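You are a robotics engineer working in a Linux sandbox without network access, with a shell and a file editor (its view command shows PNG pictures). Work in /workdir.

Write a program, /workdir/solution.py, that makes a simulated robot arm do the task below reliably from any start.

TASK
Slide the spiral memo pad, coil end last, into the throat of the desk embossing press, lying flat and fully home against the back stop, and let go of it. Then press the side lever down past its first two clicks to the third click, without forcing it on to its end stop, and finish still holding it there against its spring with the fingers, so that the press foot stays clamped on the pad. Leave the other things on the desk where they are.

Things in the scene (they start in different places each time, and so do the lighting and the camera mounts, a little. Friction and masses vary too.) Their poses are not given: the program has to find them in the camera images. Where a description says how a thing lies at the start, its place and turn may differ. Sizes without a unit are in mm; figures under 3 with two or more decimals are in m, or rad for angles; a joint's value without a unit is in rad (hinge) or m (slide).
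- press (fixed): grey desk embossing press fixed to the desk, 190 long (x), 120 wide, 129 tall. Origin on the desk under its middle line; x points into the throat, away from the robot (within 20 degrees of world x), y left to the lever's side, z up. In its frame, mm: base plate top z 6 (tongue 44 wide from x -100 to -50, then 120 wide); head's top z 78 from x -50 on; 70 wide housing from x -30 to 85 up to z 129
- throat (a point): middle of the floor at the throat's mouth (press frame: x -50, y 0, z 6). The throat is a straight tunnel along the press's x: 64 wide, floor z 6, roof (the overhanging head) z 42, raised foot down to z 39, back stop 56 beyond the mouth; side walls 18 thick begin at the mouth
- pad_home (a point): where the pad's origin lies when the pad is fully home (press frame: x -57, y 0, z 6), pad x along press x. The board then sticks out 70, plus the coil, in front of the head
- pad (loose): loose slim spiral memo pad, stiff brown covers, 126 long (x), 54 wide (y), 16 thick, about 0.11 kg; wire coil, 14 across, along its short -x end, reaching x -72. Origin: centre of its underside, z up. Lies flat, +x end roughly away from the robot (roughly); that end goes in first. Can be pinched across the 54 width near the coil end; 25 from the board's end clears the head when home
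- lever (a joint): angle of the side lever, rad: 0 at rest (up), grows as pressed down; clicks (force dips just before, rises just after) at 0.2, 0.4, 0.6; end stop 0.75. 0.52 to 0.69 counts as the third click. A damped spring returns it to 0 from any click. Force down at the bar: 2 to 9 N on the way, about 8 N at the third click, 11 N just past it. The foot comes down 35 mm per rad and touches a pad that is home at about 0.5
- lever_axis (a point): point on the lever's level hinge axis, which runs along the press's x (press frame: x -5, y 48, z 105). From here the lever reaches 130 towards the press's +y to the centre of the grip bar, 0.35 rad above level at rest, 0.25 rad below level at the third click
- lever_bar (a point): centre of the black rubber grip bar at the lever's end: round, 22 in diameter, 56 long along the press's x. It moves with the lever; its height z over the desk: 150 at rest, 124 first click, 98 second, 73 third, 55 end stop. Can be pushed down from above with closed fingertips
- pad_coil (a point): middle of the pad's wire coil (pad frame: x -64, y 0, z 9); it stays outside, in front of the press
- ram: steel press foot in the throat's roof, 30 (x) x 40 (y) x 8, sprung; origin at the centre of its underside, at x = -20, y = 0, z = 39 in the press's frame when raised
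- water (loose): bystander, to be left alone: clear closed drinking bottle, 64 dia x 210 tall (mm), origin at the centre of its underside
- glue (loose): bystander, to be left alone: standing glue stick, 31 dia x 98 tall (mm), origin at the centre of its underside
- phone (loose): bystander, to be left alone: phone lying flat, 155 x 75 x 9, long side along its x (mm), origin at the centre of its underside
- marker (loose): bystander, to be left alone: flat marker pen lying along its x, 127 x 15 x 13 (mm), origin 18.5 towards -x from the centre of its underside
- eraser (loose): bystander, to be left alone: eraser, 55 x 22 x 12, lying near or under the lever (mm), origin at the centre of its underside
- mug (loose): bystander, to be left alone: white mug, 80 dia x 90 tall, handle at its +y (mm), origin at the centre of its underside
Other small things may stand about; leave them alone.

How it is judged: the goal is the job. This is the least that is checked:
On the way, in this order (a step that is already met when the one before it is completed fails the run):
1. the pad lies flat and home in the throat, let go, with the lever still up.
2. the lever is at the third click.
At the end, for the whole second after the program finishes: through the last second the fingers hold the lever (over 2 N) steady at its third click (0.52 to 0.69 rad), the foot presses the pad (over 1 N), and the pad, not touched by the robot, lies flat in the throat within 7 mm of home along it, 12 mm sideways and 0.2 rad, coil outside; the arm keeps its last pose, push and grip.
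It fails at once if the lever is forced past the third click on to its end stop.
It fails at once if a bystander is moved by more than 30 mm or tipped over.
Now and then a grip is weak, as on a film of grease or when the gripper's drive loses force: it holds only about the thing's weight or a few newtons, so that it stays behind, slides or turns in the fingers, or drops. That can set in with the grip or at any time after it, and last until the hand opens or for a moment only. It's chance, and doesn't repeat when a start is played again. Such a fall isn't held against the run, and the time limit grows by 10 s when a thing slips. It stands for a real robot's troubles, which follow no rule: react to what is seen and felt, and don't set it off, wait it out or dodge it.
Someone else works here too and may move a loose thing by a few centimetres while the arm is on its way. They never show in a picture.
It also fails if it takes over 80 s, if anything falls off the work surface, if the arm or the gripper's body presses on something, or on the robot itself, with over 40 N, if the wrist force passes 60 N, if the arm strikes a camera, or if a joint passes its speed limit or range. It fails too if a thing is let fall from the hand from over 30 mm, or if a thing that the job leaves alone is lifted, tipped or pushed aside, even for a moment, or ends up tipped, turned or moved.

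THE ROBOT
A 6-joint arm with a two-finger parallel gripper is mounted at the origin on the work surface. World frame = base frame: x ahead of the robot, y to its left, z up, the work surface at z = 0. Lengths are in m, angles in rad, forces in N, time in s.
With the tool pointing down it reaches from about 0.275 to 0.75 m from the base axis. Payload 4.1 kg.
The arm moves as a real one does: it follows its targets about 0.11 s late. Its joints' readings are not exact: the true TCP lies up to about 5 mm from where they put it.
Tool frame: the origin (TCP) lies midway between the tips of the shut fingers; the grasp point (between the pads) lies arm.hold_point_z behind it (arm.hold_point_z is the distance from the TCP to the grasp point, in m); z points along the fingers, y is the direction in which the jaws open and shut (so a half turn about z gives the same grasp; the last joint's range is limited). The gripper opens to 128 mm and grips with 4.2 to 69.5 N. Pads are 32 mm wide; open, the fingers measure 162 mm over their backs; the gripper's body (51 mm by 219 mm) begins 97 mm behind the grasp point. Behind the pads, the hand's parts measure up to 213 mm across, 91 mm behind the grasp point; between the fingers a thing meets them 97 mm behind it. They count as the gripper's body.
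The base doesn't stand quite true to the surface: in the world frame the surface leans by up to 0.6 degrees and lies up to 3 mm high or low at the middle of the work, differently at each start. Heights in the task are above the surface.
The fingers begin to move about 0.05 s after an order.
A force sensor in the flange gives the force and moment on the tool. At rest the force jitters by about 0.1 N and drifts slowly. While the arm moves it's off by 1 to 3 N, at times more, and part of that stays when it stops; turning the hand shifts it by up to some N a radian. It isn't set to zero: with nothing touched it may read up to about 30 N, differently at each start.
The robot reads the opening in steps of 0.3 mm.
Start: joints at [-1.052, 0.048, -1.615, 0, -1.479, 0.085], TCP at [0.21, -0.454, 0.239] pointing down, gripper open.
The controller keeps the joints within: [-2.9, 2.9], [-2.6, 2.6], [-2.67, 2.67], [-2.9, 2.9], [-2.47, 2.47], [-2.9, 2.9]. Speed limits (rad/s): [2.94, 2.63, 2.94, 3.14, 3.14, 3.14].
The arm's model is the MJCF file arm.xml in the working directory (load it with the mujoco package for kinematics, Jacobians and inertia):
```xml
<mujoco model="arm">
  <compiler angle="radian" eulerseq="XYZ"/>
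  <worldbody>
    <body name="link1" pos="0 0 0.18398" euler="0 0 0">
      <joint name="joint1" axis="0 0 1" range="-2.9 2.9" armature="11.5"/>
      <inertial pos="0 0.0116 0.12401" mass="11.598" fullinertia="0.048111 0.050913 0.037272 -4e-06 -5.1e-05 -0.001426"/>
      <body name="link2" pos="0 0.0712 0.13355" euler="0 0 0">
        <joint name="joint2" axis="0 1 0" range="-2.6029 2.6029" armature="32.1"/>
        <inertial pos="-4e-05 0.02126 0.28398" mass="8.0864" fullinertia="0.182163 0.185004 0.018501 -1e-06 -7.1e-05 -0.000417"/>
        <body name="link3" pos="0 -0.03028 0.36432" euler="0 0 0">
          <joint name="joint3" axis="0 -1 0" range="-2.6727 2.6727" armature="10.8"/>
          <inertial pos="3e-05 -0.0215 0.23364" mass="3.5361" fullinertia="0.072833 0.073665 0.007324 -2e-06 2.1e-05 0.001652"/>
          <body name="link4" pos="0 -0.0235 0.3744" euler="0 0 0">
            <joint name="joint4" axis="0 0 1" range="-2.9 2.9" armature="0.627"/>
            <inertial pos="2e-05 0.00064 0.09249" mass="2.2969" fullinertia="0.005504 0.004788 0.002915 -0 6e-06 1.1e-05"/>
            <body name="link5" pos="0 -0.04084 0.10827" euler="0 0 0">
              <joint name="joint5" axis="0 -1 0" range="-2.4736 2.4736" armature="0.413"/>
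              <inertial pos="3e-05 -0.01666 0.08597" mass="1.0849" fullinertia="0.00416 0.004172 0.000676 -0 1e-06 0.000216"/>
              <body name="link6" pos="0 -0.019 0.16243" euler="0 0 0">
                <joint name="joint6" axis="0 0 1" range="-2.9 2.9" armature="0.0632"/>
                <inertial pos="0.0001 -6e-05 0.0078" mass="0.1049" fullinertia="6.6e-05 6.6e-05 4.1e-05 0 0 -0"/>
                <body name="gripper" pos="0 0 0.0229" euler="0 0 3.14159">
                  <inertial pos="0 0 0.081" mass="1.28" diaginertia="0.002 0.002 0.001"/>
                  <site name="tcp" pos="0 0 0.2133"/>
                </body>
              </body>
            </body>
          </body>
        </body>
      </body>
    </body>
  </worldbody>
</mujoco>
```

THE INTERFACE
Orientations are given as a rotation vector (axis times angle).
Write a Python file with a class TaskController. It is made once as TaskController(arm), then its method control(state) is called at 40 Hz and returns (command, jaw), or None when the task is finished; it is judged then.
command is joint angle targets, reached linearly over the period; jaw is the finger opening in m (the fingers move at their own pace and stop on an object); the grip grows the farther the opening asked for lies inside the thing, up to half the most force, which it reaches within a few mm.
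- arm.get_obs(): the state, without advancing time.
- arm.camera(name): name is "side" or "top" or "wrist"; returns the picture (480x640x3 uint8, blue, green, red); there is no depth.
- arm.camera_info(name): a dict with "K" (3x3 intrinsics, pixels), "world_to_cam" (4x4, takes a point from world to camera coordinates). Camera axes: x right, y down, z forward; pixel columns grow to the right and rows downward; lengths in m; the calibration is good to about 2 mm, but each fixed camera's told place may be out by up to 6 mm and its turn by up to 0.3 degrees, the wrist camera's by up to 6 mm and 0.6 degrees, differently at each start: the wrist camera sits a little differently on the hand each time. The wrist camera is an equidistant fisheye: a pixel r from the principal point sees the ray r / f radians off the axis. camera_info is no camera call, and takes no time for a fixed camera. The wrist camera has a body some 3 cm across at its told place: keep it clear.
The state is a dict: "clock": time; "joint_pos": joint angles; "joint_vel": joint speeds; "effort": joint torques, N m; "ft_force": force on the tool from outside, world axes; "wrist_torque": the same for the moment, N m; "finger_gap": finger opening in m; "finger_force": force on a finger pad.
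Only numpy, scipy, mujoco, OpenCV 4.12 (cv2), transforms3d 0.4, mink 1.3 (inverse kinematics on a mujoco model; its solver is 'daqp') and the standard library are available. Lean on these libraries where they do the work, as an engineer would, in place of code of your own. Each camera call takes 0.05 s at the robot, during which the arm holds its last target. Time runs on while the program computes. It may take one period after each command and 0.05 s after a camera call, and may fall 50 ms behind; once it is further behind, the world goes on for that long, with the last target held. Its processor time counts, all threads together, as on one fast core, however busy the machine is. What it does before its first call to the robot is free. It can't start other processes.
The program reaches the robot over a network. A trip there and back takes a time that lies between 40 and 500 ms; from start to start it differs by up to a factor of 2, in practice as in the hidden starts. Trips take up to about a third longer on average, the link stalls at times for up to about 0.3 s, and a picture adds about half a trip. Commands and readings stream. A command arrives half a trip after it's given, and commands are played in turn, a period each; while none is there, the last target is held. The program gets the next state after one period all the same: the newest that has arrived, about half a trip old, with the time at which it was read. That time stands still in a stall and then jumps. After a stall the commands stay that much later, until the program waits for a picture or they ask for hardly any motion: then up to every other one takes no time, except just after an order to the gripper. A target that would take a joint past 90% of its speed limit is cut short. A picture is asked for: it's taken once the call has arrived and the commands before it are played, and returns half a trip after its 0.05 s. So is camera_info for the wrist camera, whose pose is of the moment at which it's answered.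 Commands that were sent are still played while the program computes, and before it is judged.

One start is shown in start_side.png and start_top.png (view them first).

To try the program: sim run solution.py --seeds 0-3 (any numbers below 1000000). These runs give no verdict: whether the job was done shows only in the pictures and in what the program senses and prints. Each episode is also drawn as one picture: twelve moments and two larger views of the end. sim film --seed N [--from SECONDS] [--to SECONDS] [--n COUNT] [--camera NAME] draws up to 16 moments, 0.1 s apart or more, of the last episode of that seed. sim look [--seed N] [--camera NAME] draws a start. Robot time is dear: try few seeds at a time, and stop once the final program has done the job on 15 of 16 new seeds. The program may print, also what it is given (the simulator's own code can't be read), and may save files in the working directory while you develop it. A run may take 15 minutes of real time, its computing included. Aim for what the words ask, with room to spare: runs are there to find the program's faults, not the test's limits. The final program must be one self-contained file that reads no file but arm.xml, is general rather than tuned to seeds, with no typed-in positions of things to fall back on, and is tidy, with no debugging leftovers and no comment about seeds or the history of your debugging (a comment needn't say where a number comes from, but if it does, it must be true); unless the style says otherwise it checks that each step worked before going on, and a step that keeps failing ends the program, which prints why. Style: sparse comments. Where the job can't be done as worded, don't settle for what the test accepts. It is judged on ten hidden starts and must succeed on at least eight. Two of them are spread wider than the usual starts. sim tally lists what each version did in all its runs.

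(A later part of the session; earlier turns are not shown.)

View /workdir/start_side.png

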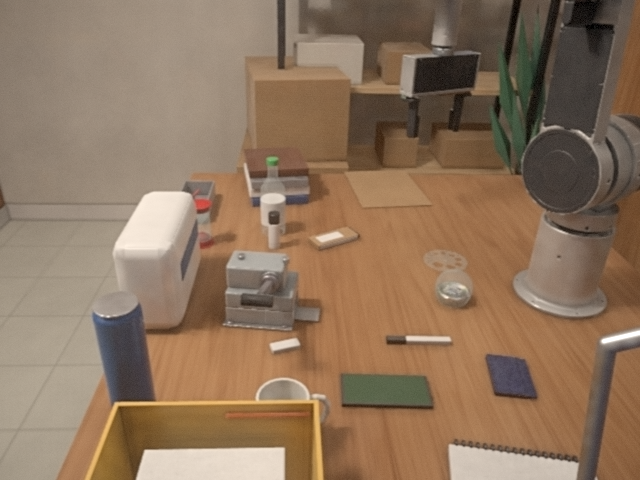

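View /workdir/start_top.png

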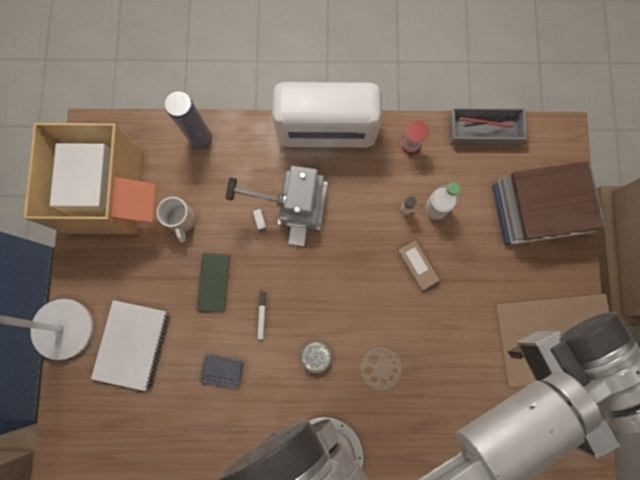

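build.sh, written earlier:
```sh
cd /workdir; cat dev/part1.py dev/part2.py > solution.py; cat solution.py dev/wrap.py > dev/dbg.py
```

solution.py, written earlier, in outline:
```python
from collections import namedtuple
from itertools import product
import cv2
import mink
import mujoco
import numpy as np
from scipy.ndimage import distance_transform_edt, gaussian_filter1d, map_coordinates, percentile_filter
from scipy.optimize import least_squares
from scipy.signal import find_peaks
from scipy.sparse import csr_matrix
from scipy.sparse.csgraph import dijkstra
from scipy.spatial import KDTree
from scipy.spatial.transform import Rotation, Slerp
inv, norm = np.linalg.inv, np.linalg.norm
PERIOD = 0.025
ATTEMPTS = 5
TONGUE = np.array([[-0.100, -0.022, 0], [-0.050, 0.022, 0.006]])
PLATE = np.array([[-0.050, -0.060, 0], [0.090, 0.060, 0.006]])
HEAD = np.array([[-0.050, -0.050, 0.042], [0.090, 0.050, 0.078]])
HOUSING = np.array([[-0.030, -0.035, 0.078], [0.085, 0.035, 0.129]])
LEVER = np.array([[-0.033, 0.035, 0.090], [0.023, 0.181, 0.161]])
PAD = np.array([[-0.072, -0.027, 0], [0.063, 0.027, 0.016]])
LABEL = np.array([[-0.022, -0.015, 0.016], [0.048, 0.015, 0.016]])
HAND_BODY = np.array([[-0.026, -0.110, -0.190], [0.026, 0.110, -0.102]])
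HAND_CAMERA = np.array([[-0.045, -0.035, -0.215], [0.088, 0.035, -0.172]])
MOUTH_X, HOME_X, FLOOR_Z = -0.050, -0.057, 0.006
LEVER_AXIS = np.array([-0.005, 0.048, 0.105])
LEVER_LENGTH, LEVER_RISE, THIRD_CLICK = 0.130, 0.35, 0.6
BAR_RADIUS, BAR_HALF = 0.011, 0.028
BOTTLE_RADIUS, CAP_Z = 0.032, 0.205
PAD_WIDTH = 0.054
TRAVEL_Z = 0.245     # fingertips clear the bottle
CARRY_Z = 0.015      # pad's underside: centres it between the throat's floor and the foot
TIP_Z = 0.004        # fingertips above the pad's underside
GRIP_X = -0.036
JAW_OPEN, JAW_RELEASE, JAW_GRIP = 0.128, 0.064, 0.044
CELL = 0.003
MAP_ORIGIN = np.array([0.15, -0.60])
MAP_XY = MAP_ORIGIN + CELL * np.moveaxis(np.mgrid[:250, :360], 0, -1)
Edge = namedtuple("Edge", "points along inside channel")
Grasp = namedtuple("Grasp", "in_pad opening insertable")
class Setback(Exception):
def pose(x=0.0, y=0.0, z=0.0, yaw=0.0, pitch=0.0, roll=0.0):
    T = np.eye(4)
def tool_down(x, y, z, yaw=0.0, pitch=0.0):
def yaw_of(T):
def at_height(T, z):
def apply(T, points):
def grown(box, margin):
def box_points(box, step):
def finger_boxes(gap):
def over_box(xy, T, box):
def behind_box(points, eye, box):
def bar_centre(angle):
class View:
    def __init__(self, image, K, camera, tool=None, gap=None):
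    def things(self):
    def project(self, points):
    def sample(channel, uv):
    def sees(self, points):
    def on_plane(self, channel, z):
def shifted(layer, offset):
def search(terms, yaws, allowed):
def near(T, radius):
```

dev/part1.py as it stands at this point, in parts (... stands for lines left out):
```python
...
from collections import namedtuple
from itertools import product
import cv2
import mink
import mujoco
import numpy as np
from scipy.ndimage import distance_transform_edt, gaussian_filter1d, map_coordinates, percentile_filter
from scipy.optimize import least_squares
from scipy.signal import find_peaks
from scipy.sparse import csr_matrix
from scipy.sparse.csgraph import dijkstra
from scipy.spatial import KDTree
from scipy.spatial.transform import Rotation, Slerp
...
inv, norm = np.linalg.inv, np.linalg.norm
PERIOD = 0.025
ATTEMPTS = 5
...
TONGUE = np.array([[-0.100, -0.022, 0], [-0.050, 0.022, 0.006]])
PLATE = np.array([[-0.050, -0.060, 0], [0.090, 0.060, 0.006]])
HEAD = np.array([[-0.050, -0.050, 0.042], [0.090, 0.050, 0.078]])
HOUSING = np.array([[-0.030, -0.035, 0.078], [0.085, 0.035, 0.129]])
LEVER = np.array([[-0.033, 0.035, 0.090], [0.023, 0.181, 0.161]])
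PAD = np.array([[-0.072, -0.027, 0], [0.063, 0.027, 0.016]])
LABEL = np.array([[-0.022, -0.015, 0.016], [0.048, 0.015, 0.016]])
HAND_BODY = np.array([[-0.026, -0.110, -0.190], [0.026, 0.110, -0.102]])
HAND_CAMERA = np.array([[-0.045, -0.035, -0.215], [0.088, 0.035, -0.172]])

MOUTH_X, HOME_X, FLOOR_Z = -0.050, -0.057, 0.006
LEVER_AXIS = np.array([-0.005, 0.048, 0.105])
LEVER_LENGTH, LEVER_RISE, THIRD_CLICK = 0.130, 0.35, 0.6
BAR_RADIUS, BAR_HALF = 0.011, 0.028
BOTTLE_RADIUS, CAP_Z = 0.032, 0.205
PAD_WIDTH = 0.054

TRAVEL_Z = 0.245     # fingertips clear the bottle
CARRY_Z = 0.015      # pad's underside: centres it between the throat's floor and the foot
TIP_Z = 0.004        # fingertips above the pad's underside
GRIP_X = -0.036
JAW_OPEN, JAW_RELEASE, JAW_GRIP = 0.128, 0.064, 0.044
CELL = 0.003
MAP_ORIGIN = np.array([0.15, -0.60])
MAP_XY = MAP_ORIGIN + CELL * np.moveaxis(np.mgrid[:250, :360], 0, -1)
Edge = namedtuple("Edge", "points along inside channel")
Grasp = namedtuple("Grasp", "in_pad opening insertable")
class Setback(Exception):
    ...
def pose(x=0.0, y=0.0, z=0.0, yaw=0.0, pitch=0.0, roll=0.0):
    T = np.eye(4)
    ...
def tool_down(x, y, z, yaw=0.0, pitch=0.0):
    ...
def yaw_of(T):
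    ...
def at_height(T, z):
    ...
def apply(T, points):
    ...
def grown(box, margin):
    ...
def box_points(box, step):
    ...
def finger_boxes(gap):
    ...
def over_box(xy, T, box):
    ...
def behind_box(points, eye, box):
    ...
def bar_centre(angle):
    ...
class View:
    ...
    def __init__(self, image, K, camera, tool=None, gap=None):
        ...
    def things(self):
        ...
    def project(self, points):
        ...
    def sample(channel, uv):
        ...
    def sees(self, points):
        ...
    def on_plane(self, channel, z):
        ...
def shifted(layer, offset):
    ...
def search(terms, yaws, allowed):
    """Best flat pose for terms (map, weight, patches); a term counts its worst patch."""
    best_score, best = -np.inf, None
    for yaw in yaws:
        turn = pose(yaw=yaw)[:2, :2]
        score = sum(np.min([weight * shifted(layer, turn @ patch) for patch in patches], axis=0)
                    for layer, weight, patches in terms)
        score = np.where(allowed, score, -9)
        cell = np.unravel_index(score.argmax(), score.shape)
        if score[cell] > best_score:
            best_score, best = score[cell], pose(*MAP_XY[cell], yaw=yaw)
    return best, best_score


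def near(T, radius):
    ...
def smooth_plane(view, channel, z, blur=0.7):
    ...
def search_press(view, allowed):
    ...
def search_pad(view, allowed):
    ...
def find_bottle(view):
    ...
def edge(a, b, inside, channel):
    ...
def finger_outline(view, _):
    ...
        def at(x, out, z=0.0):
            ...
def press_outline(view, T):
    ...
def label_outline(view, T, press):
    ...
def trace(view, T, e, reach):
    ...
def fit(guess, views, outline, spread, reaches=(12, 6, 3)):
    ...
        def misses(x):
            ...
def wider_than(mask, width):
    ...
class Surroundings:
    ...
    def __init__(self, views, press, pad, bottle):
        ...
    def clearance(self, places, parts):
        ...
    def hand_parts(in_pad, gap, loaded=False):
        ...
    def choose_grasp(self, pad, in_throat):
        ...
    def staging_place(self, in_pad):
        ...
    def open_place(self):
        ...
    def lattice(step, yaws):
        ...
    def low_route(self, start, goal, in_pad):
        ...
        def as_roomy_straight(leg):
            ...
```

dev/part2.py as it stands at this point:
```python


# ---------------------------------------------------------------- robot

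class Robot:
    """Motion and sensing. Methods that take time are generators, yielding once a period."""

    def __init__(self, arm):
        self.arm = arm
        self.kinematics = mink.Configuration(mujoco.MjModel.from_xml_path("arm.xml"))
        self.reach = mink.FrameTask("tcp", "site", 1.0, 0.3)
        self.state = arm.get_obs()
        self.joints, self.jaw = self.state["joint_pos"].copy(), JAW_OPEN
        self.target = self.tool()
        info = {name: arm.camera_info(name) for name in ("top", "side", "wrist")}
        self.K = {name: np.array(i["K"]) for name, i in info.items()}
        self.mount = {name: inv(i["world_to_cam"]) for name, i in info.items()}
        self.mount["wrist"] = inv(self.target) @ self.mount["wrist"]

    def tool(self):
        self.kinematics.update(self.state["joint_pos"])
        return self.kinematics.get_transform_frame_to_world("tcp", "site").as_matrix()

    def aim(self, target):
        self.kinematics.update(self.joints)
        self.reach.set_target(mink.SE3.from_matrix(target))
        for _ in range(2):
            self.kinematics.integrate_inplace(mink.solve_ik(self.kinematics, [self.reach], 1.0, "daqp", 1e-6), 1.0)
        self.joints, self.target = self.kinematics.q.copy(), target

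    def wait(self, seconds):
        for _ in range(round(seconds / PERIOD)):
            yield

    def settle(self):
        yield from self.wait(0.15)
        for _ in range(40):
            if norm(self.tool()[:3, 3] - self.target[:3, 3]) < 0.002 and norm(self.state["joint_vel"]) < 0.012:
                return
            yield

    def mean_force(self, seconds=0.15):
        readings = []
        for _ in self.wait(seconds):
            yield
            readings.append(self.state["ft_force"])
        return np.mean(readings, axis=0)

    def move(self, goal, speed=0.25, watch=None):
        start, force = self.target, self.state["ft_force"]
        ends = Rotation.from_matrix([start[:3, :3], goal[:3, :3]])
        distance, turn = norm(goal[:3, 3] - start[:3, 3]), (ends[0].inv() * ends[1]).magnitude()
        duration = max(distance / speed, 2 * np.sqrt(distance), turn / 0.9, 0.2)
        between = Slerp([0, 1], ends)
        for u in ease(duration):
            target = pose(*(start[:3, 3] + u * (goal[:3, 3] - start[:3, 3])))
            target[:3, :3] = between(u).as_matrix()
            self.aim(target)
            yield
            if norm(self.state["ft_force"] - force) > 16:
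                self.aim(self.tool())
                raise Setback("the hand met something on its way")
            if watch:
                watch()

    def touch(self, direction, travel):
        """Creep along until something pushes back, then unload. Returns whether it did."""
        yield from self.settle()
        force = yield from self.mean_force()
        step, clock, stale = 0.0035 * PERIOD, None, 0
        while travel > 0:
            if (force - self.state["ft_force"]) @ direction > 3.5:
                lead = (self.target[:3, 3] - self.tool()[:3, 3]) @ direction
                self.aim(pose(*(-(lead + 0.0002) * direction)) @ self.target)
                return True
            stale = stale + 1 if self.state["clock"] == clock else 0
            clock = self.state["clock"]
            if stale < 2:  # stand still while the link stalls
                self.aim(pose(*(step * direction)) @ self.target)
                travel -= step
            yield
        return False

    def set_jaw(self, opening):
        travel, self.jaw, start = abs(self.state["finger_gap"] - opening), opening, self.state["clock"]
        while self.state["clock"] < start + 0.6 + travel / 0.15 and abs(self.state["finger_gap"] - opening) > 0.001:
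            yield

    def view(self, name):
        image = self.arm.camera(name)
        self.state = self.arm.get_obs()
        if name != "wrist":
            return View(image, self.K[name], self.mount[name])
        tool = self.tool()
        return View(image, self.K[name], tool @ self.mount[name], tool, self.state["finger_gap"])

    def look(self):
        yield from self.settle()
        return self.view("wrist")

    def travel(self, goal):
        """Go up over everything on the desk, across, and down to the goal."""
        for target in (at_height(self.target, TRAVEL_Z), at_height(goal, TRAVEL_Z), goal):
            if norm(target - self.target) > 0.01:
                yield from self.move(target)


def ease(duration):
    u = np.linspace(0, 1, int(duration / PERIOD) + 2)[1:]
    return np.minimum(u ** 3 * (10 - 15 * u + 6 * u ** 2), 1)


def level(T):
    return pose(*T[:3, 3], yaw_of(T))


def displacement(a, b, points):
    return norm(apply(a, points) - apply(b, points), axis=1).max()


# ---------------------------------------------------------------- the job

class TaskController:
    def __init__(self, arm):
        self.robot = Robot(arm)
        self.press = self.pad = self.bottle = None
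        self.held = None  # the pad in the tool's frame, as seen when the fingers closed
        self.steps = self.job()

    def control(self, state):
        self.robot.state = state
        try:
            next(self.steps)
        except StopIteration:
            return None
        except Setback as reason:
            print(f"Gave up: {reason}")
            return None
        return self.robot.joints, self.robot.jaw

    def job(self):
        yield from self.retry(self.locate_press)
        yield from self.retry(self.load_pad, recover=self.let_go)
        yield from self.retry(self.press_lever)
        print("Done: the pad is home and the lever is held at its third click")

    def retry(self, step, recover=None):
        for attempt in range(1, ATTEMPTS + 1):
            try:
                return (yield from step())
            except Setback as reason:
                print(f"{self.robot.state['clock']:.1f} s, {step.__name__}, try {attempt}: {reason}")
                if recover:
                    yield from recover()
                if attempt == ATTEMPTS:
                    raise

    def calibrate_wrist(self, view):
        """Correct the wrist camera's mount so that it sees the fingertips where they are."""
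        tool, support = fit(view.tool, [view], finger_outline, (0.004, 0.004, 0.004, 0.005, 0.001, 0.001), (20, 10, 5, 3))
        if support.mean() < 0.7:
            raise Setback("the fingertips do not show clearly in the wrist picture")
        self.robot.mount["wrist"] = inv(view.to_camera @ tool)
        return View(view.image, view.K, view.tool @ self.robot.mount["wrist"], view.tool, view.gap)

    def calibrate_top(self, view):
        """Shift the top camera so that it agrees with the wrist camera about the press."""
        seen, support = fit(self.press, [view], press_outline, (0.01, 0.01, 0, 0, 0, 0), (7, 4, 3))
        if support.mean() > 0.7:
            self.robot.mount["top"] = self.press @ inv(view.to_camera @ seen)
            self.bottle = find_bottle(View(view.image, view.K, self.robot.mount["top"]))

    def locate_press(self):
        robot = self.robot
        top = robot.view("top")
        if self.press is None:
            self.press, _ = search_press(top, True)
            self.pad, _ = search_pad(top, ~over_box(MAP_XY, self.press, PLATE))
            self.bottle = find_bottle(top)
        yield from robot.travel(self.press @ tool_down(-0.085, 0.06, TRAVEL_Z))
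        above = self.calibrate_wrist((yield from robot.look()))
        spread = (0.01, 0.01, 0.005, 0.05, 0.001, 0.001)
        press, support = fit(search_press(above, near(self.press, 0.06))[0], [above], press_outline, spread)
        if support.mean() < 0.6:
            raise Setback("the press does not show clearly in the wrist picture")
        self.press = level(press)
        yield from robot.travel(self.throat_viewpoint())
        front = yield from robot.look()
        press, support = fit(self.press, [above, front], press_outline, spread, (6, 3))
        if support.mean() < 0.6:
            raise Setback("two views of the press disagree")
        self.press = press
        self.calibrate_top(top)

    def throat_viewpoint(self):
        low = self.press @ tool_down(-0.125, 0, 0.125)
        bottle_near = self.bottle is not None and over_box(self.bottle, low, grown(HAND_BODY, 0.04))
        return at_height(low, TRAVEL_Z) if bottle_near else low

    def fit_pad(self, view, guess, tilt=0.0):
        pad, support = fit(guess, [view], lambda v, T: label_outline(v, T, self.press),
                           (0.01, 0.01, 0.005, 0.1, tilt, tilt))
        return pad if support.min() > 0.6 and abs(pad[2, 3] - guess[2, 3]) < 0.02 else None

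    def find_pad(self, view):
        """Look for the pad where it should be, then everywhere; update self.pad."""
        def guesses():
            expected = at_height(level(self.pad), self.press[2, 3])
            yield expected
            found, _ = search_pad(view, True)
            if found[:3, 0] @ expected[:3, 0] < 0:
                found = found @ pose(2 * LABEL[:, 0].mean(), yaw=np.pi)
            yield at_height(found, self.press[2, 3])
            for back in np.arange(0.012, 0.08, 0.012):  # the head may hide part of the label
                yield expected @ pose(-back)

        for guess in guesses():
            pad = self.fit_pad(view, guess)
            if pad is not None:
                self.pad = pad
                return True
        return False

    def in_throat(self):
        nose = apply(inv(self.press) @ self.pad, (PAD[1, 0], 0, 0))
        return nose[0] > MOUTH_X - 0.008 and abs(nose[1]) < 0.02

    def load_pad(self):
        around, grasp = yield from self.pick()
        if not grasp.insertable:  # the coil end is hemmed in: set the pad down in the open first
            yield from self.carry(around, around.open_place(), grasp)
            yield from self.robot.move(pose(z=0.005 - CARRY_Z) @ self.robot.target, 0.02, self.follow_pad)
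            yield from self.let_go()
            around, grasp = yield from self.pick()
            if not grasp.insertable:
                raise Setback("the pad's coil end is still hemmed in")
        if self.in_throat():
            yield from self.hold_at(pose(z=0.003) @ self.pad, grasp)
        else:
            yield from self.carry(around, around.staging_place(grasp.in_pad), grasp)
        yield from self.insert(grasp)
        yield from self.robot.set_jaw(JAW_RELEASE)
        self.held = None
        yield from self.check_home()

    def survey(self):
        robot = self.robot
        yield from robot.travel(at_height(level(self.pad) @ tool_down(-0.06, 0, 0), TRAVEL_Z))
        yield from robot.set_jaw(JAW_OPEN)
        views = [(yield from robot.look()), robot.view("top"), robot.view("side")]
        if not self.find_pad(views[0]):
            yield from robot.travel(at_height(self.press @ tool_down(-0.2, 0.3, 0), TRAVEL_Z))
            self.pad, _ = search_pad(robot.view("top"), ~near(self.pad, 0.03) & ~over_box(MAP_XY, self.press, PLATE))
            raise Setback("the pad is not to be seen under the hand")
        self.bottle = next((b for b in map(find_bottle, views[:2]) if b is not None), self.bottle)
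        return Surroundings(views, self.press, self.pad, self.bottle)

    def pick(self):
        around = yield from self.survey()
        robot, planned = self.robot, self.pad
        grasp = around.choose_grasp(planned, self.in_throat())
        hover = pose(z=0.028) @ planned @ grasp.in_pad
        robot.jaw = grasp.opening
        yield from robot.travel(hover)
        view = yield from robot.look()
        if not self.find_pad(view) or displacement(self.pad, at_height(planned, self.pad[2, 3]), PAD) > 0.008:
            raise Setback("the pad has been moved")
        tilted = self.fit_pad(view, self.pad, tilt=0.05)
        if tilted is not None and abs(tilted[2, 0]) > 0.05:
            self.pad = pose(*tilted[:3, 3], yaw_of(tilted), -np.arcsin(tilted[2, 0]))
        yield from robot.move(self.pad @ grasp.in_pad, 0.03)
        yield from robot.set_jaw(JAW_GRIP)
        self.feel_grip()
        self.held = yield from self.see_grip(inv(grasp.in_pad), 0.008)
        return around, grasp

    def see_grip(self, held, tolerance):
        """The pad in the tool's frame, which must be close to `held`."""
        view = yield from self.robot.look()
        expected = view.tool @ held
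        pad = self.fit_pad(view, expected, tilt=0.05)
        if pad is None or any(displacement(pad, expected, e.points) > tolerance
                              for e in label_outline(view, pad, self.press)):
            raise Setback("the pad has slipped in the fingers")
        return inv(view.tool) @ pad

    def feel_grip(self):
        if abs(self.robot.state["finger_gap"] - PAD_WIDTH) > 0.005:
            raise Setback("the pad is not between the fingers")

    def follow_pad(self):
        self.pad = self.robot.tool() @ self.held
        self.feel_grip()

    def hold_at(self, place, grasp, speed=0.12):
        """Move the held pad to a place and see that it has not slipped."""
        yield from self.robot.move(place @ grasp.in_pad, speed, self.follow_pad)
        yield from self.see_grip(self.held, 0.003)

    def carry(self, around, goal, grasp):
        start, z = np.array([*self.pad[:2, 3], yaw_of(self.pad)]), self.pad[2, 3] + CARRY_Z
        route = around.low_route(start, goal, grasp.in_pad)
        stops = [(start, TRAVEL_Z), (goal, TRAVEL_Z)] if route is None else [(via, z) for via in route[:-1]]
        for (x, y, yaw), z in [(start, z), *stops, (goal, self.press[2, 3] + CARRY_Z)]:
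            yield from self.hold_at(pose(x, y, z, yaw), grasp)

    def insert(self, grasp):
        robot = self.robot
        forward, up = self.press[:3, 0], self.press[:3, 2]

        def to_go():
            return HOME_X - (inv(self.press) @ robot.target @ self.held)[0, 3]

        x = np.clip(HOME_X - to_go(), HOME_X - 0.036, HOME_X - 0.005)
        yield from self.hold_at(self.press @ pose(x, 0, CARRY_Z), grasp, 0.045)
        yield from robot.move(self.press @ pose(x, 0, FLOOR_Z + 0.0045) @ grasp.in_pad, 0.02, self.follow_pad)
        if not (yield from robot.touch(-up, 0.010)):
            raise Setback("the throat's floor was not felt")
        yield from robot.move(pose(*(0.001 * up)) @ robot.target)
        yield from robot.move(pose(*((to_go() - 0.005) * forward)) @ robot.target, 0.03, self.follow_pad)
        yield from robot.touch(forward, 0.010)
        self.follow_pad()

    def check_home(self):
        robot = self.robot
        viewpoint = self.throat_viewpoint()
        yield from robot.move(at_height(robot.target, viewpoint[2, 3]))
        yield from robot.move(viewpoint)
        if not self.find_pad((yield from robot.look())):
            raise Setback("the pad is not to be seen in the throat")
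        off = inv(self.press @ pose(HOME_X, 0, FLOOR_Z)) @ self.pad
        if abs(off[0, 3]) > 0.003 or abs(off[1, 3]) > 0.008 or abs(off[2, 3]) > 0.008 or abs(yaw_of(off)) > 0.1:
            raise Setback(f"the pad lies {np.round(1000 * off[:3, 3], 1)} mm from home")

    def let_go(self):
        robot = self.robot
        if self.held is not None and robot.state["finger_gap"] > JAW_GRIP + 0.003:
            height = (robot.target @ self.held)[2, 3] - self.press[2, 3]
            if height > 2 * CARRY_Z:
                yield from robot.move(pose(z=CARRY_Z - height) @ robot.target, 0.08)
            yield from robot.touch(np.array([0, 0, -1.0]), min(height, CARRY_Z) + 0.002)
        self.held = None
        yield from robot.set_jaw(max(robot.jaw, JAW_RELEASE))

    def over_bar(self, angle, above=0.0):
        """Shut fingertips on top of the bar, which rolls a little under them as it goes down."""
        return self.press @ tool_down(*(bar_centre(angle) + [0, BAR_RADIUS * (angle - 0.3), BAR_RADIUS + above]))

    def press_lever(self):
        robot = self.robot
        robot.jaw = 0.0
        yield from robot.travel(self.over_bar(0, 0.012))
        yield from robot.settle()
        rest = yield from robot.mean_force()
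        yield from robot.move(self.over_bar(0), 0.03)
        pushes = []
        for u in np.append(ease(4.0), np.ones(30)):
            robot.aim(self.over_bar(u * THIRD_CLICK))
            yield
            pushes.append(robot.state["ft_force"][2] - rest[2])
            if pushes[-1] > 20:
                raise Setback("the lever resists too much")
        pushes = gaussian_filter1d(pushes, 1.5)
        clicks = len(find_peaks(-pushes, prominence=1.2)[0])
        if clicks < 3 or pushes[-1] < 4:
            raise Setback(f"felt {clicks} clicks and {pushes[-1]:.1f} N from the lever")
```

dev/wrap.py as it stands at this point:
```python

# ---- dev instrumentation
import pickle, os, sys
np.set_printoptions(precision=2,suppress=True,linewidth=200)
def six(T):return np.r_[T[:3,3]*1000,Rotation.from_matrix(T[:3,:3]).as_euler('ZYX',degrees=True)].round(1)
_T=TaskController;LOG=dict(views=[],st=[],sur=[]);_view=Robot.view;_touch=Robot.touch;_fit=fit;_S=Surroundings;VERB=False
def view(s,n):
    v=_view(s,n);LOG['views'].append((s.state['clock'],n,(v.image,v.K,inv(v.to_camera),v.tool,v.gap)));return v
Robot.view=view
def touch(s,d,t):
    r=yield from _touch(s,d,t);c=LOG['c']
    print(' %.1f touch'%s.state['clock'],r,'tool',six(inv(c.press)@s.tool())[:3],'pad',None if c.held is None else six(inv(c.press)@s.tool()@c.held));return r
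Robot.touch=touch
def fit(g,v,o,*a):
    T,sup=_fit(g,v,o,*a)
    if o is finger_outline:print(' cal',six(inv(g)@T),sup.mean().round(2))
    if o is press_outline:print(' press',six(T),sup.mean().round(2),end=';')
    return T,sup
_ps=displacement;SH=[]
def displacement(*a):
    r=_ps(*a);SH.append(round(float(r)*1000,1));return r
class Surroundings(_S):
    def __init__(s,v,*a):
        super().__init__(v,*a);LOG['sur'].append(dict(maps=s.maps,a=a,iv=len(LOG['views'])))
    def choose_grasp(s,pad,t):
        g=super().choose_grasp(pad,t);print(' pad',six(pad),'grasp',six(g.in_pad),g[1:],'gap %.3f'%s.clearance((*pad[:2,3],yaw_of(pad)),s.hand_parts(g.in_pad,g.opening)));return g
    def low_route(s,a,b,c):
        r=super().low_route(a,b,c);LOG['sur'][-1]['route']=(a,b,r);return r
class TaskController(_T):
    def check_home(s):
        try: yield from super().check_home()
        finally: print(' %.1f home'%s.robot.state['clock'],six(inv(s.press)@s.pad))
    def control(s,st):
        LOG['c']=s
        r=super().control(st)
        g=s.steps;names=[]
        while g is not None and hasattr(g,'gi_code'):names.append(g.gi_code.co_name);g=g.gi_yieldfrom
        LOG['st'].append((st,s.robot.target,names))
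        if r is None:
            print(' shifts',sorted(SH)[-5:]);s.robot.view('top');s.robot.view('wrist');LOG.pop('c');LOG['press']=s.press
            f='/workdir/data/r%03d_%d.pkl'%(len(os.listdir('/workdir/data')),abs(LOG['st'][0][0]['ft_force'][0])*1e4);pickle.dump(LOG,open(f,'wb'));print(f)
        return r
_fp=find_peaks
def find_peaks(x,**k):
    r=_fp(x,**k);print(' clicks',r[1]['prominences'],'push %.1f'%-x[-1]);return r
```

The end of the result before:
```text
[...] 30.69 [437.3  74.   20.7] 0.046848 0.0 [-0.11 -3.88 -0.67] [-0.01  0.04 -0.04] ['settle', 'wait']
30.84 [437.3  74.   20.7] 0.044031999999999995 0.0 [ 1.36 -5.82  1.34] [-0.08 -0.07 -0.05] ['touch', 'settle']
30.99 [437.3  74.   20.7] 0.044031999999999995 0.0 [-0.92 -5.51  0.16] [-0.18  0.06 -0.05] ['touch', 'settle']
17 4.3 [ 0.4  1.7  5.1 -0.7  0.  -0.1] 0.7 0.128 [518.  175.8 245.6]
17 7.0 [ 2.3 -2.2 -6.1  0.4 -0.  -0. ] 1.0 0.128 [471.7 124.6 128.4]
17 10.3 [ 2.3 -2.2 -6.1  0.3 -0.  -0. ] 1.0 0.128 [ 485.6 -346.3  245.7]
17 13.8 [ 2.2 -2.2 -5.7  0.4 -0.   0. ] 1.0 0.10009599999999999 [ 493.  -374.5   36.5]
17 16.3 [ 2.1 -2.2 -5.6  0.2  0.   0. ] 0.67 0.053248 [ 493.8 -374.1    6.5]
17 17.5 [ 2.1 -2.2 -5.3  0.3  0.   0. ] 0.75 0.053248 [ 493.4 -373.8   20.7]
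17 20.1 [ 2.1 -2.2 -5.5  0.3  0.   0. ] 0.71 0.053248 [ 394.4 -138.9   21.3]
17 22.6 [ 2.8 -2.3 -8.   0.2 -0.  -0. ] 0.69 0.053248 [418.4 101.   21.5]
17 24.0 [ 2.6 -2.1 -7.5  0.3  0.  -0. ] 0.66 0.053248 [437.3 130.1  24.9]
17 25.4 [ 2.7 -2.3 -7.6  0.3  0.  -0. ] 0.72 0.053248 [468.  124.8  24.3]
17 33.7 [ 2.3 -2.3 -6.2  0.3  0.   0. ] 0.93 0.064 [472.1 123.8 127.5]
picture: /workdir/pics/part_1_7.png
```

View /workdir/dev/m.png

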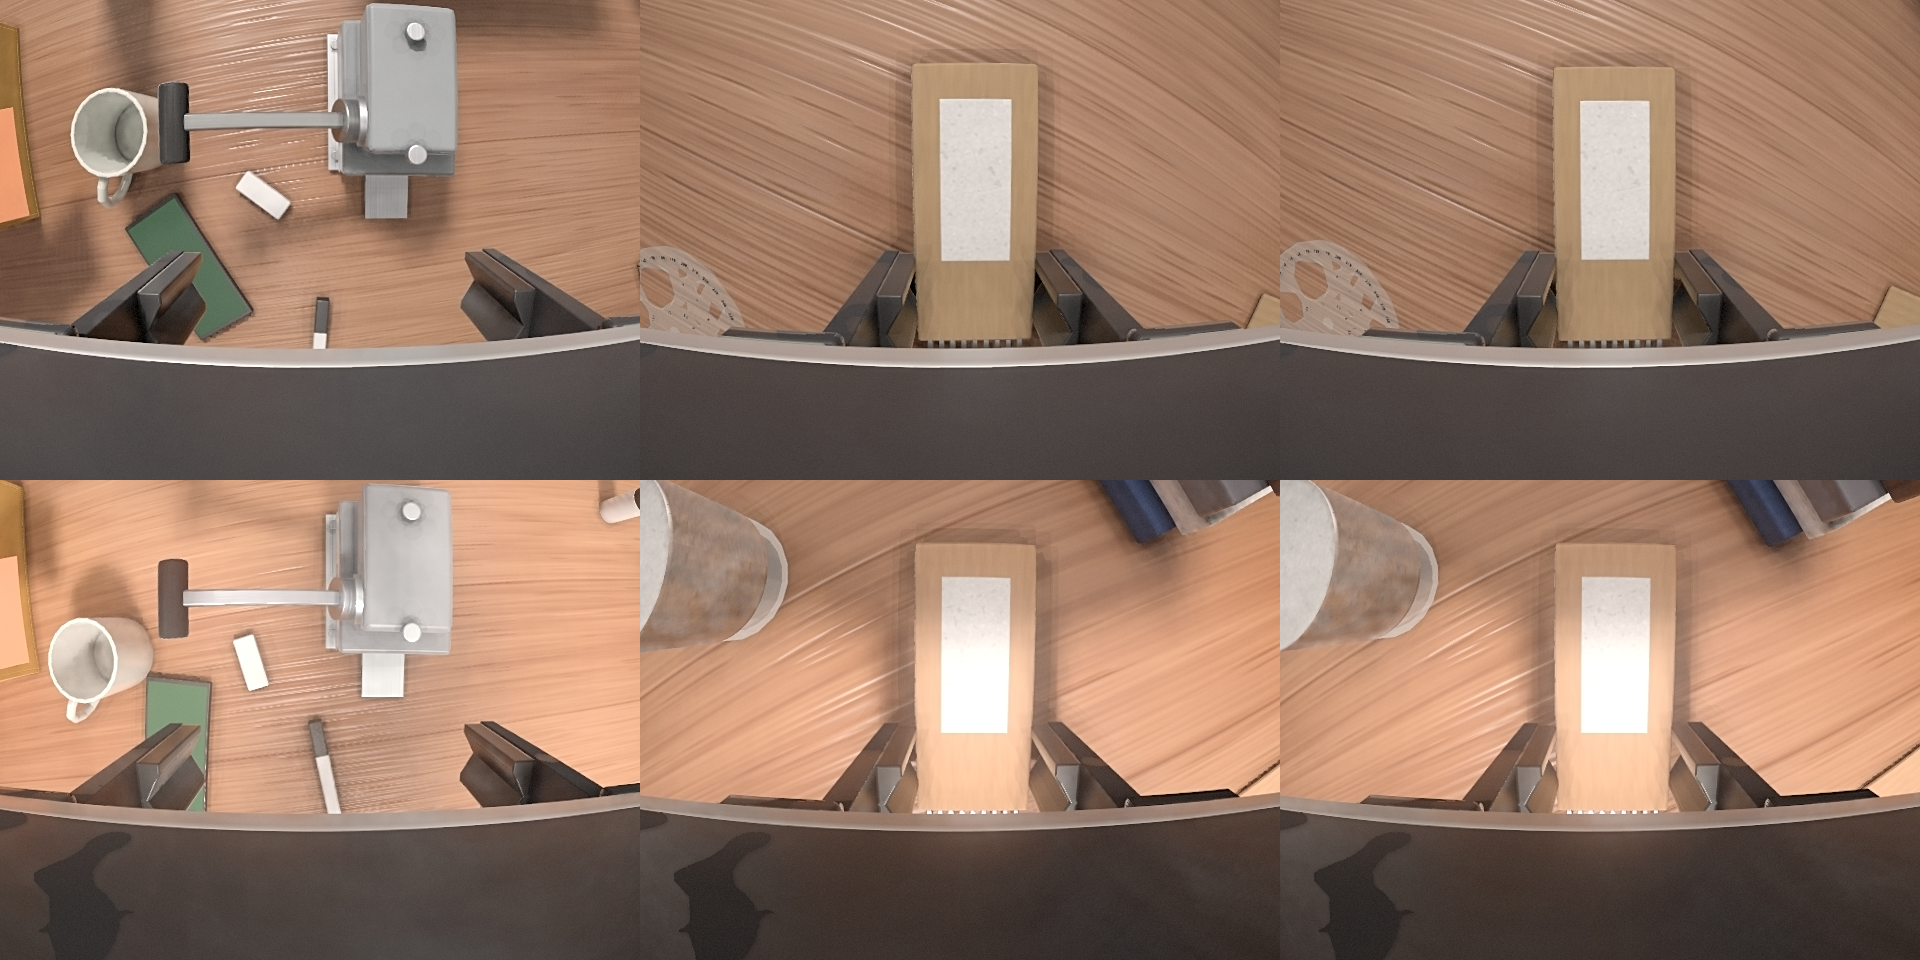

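```bash
cd /workdir; python - <<'E'
def rep(s,a,b):
    assert s.count(a)==1,a
    return s.replace(a,b)
s=open('dev/part1.py').read()
s=rep(s,"BAR_RADIUS, BAR_HALF =","FORCE_DIPS = np.array([0.14, 0.34])  # lever angles of least force before the first two clicks\nBAR_RADIUS, BAR_HALF =")
s=rep(s,"    return best, best_score\n","    return best\n")
s+='''
    def split_at_tongue(self, start, route):
        """The route up to where the pad nears the press's tongue, and the rest of it."""
        for i, (a, b) in enumerate(zip([start] + route, route)):
            for x, y, yaw in np.linspace(a, b, 60):
                outline = apply(pose(x, y, 0, yaw), box_points(PAD, 0.02))
                if over_box(outline[:, :2], self.press, grown(TONGUE, 0.02)).any():
                    return route[:i] + [np.array([x, y, yaw])], route[i:]
        return route[:-1], route[-1:]
'''
open('dev/part1.py','w').write(s)
s=open('dev/part2.py').read()
a=s.index("    def calibrate_wrist");b=s.index("    def calibrate_top")
s=s[:a]+'''    def calibrate_wrist(self, view):
        """Correct the wrist camera's mount so that it sees the fingertips where they are."""
        tool, support = fit(view.tool, [view], finger_outline,
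                            (0.004, 0.004, 0.004, 0.005, 0.001, 0.001), (20, 10, 5, 3))
        if support.mean() >= self.finger_support:
            self.finger_support = support.mean()
            self.robot.mount["wrist"] = inv(view.to_camera @ tool)

'''+s[b:]
a=s.index("    def locate_press");b=s.index("    def throat_viewpoint")
s=s[:a]+'''    def locate_press(self):
        robot = self.robot
        if self.press is not None:
            yield from robot.travel(robot.parked)
        top = robot.view("top")
        self.press = search_press(top, True)
        self.pad = search_pad(top, ~over_box(MAP_XY, self.press, PLATE))
        self.bottle = find_bottle(top)
        self.calibrate_wrist(robot.view("wrist"))

        yield from robot.travel(self.press @ tool_down(-0.085, next(self.view_offsets), TRAVEL_Z))
        above = yield from robot.look()
        spread = (0.01, 0.01, 0.005, 0.05, 0.001, 0.001)
        press, support = fit(search_press(above, near(self.press, 0.06)), [above], press_outline, spread)
        if support.mean() < 0.6:
            raise Setback("the press does not show clearly in the wrist picture")
        self.press = level(press)

        yield from robot.travel(self.throat_viewpoint())
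        front = yield from robot.look()
        self.calibrate_wrist(front)
        if self.finger_support < 0.85:
            raise Setback("the fingertips do not show clearly in the wrist pictures")
        views = [View(v.image, v.K, v.tool @ robot.mount["wrist"], v.tool, v.gap) for v in (above, front)]
        self.press, support = fit(self.press, views, press_outline, spread)
        if support.mean() < 0.7:
            raise Setback("two views of the press disagree")
        self.calibrate_top(top)

'''+s[b:]
s=rep(s,"        self.target = self.tool()\n","        self.target = self.parked = self.tool()\n")
s=rep(s,"        self.steps = self.job()","        self.finger_support = 0.0\n        self.view_offsets = cycle((0.06, 0.03, 0.09))  # a retry sees the press from another angle\n        self.steps = self.job()")
s=rep(s,"found, _ = search_pad","found = search_pad")
s=rep(s,'''            yield from robot.travel(at_height(self.press @ tool_down(-0.2, 0.3, 0), TRAVEL_Z))
            self.pad, _ = search_pad(robot.view("top"), ~near(self.pad, 0.03) & ~over_box(MAP_XY, self.press, PLATE))
''','''            yield from robot.travel(robot.parked)
            self.pad = search_pad(robot.view("top"), ~over_box(MAP_XY, self.press, PLATE))
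''')
s=rep(s,'''            raise Setback("the pad is not between the fingers")
''','''            raise Setback("the pad is not between the fingers")
        if self.robot.state["finger_force"] < 10:
            raise Setback("the grip has gone weak")
''')
a=s.index("    def carry");b=s.index("    def insert")
s=s[:a]+'''    def carry(self, around, goal, grasp):
        start, z = np.array([*self.pad[:2, 3], yaw_of(self.pad)]), self.press[2, 3] + CARRY_Z
        stops = [(start, self.pad[2, 3] + CARRY_Z, 0.03)]
        route = around.low_route(start, goal, grasp.in_pad)
        if route is None:
            stops += [(start, TRAVEL_Z, 0.15), (goal, TRAVEL_Z, 0.15), (goal, z + 0.1, 0.15), (goal, z, 0.05)]
        else:  # a drooping pad would catch on the tongue, so look first and cross it slowly
            approach, crossing = around.split_at_tongue(start, route)
            stops += [(place, z, 0.12) for place in approach] + [(place, z, 0.06) for place in crossing]
        for (x, y, yaw), height, speed in stops:
            yield from self.hold_at(pose(x, y, height, yaw), grasp, speed)

'''+s[b:]
a=s.index("    def press_lever")
s=s[:a]+'''    def swing_lever(self, start, end, seconds, rest):
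        """Follow the bar's arc. Returns (angle, force) readings."""
        robot, readings = self.robot, []
        for u in np.append(ease(seconds), np.ones(30)):
            robot.aim(self.over_bar(start + u * (end - start)))
            yield
            rise = (inv(self.press) @ robot.tool())[2, 3] - BAR_RADIUS - LEVER_AXIS[2]
            push = robot.state["ft_force"][2] - rest[2]
            if push > 20:
                raise Setback("the lever resists too much")
            readings.append((LEVER_RISE - np.arcsin(rise / LEVER_LENGTH), push))
        return readings

    def press_lever(self):
        robot = self.robot
        robot.jaw = 0.0
        yield from robot.travel(self.over_bar(0, 0.012))
        yield from robot.settle()
        rest = yield from robot.mean_force()
        yield from robot.move(self.over_bar(0), 0.02)
        readings = yield from self.swing_lever(0, THIRD_CLICK, 4.5, rest)
        dips = force_dips(readings)
        if len(dips) < 2 or np.abs(dips[:2] - FORCE_DIPS).max() > 0.08:
            raise Setback(f"the lever's force dipped at {dips.round(2)} rad, not before its clicks")
        error = np.mean(dips[:2] - FORCE_DIPS)
        if abs(error) > 0.02:
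            readings += yield from self.swing_lever(THIRD_CLICK, THIRD_CLICK + error, 1.0, rest)
        if len(force_dips(readings)) < 3 or readings[-1][1] < 4:
            raise Setback("the third click was not felt")
'''
s=rep(s,'''# ---------------------------------------------------------------- the job
''','''def force_dips(readings):
    """Lever angles at which the force dipped, once the fingers were on the bar."""
    angles, pushes = gaussian_filter1d(np.array(readings), 1.5, axis=0).T
    contact = np.argmax(pushes > 3)
    return angles[contact + find_peaks(-pushes[contact:], prominence=1.0, distance=18)[0]]


# ---------------------------------------------------------------- the job
''')
open('dev/part2.py','w').write(s)
s=open('dev/wrap.py').read()
s+='''_fd=force_dips
def force_dips(r):
    d=_fd(r);print(' dips',(d*1000).round(),'end %.3f'%r[-1][0]);return d
'''
open('dev/wrap.py','w').write(s)
E
sh dev/build.sh
cat > dev/t6.py <<'E'
import sys,pickle,glob;sys.path.insert(0,'.')
from solution import *
mo=mink.Configuration(mujoco.MjModel.from_xml_path('arm.xml'))
for f in sorted(glob.glob('data/r0*')):
    L=pickle.load(open(f,'rb'));D=[s for s in L['st'] if 'press_lever' in s[2]]
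    if not D:continue
    f0=np.mean([s[0]['ft_force'][2] for s in D if 'mean_force' in s[2]]);R=[]
    for st,T,n in D:
        if n[-1] in('press_lever','swing_lever'):
            mo.update(st['joint_pos']);z=(inv(L['press'])@mo.get_transform_frame_to_world('tcp','site').as_matrix())[2,3];R.append((.35-np.arcsin((z-.116)/.13),st['ft_force'][2]-f0))
    p=gaussian_filter1d(np.array(R)[:,1],1.5)
    print(f,force_dips(R).round(3),find_peaks(-p,prominence=.5)[1]['prominences'].round(1),round(p[:40].max(),1))
E
python dev/t6.py
```

```text
data/r002_34220.pkl [] [1.3 3.5 3.9 2.3] -2.8
data/r003_7225.pkl [0.138 0.352 0.54 ] [0.9 3.9 4.1 2.6] -2.6
data/r004_63935.pkl [0.153 0.354 0.536] [1.2 3.2 4.3 2.8] -2.6
data/r005_44339.pkl [0.01  0.147 0.346 0.528] [1.3 3.4 4.3 2.4] -2.5
data/r008_44339.pkl [0.013 0.147 0.338 0.544] [1.4 4.7 3.  1.9] -2.8
data/r009_27006.pkl [0.155 0.364 0.538] [0.9 3.9 3.5 2.1] -2.3
data/r010_35104.pkl [] [1.3 4.3 3.2 1.4] -2.3
data/r011_73429.pkl [0.148 0.341 0.544] [0.8 4.4 3.1 0.8 2.6] -3.0
data/r012_27795.pkl [0.133 0.337 0.532] [0.9 3.6 4.7 2.2] 6.4
data/r013_39967.pkl [0.146 0.348 0.524] [0.5 0.8 4.2 3.5 1.7] 4.9
data/r014_3059.pkl [0.139 0.329 0.519] [0.9 4.6 3.9 2.2] 7.5
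data/r015_16216.pkl [0.006 0.143 0.334 0.529] [1.2 4.3 3.9 2.4] 7.2
data/r016_70999.pkl [0.141 0.337 0.538] [0.8 3.9 3.3 2.5] 5.7
data/r017_32230.pkl [0.191 0.389] [1.6 0.7 3.4 4.8] 0.7
```

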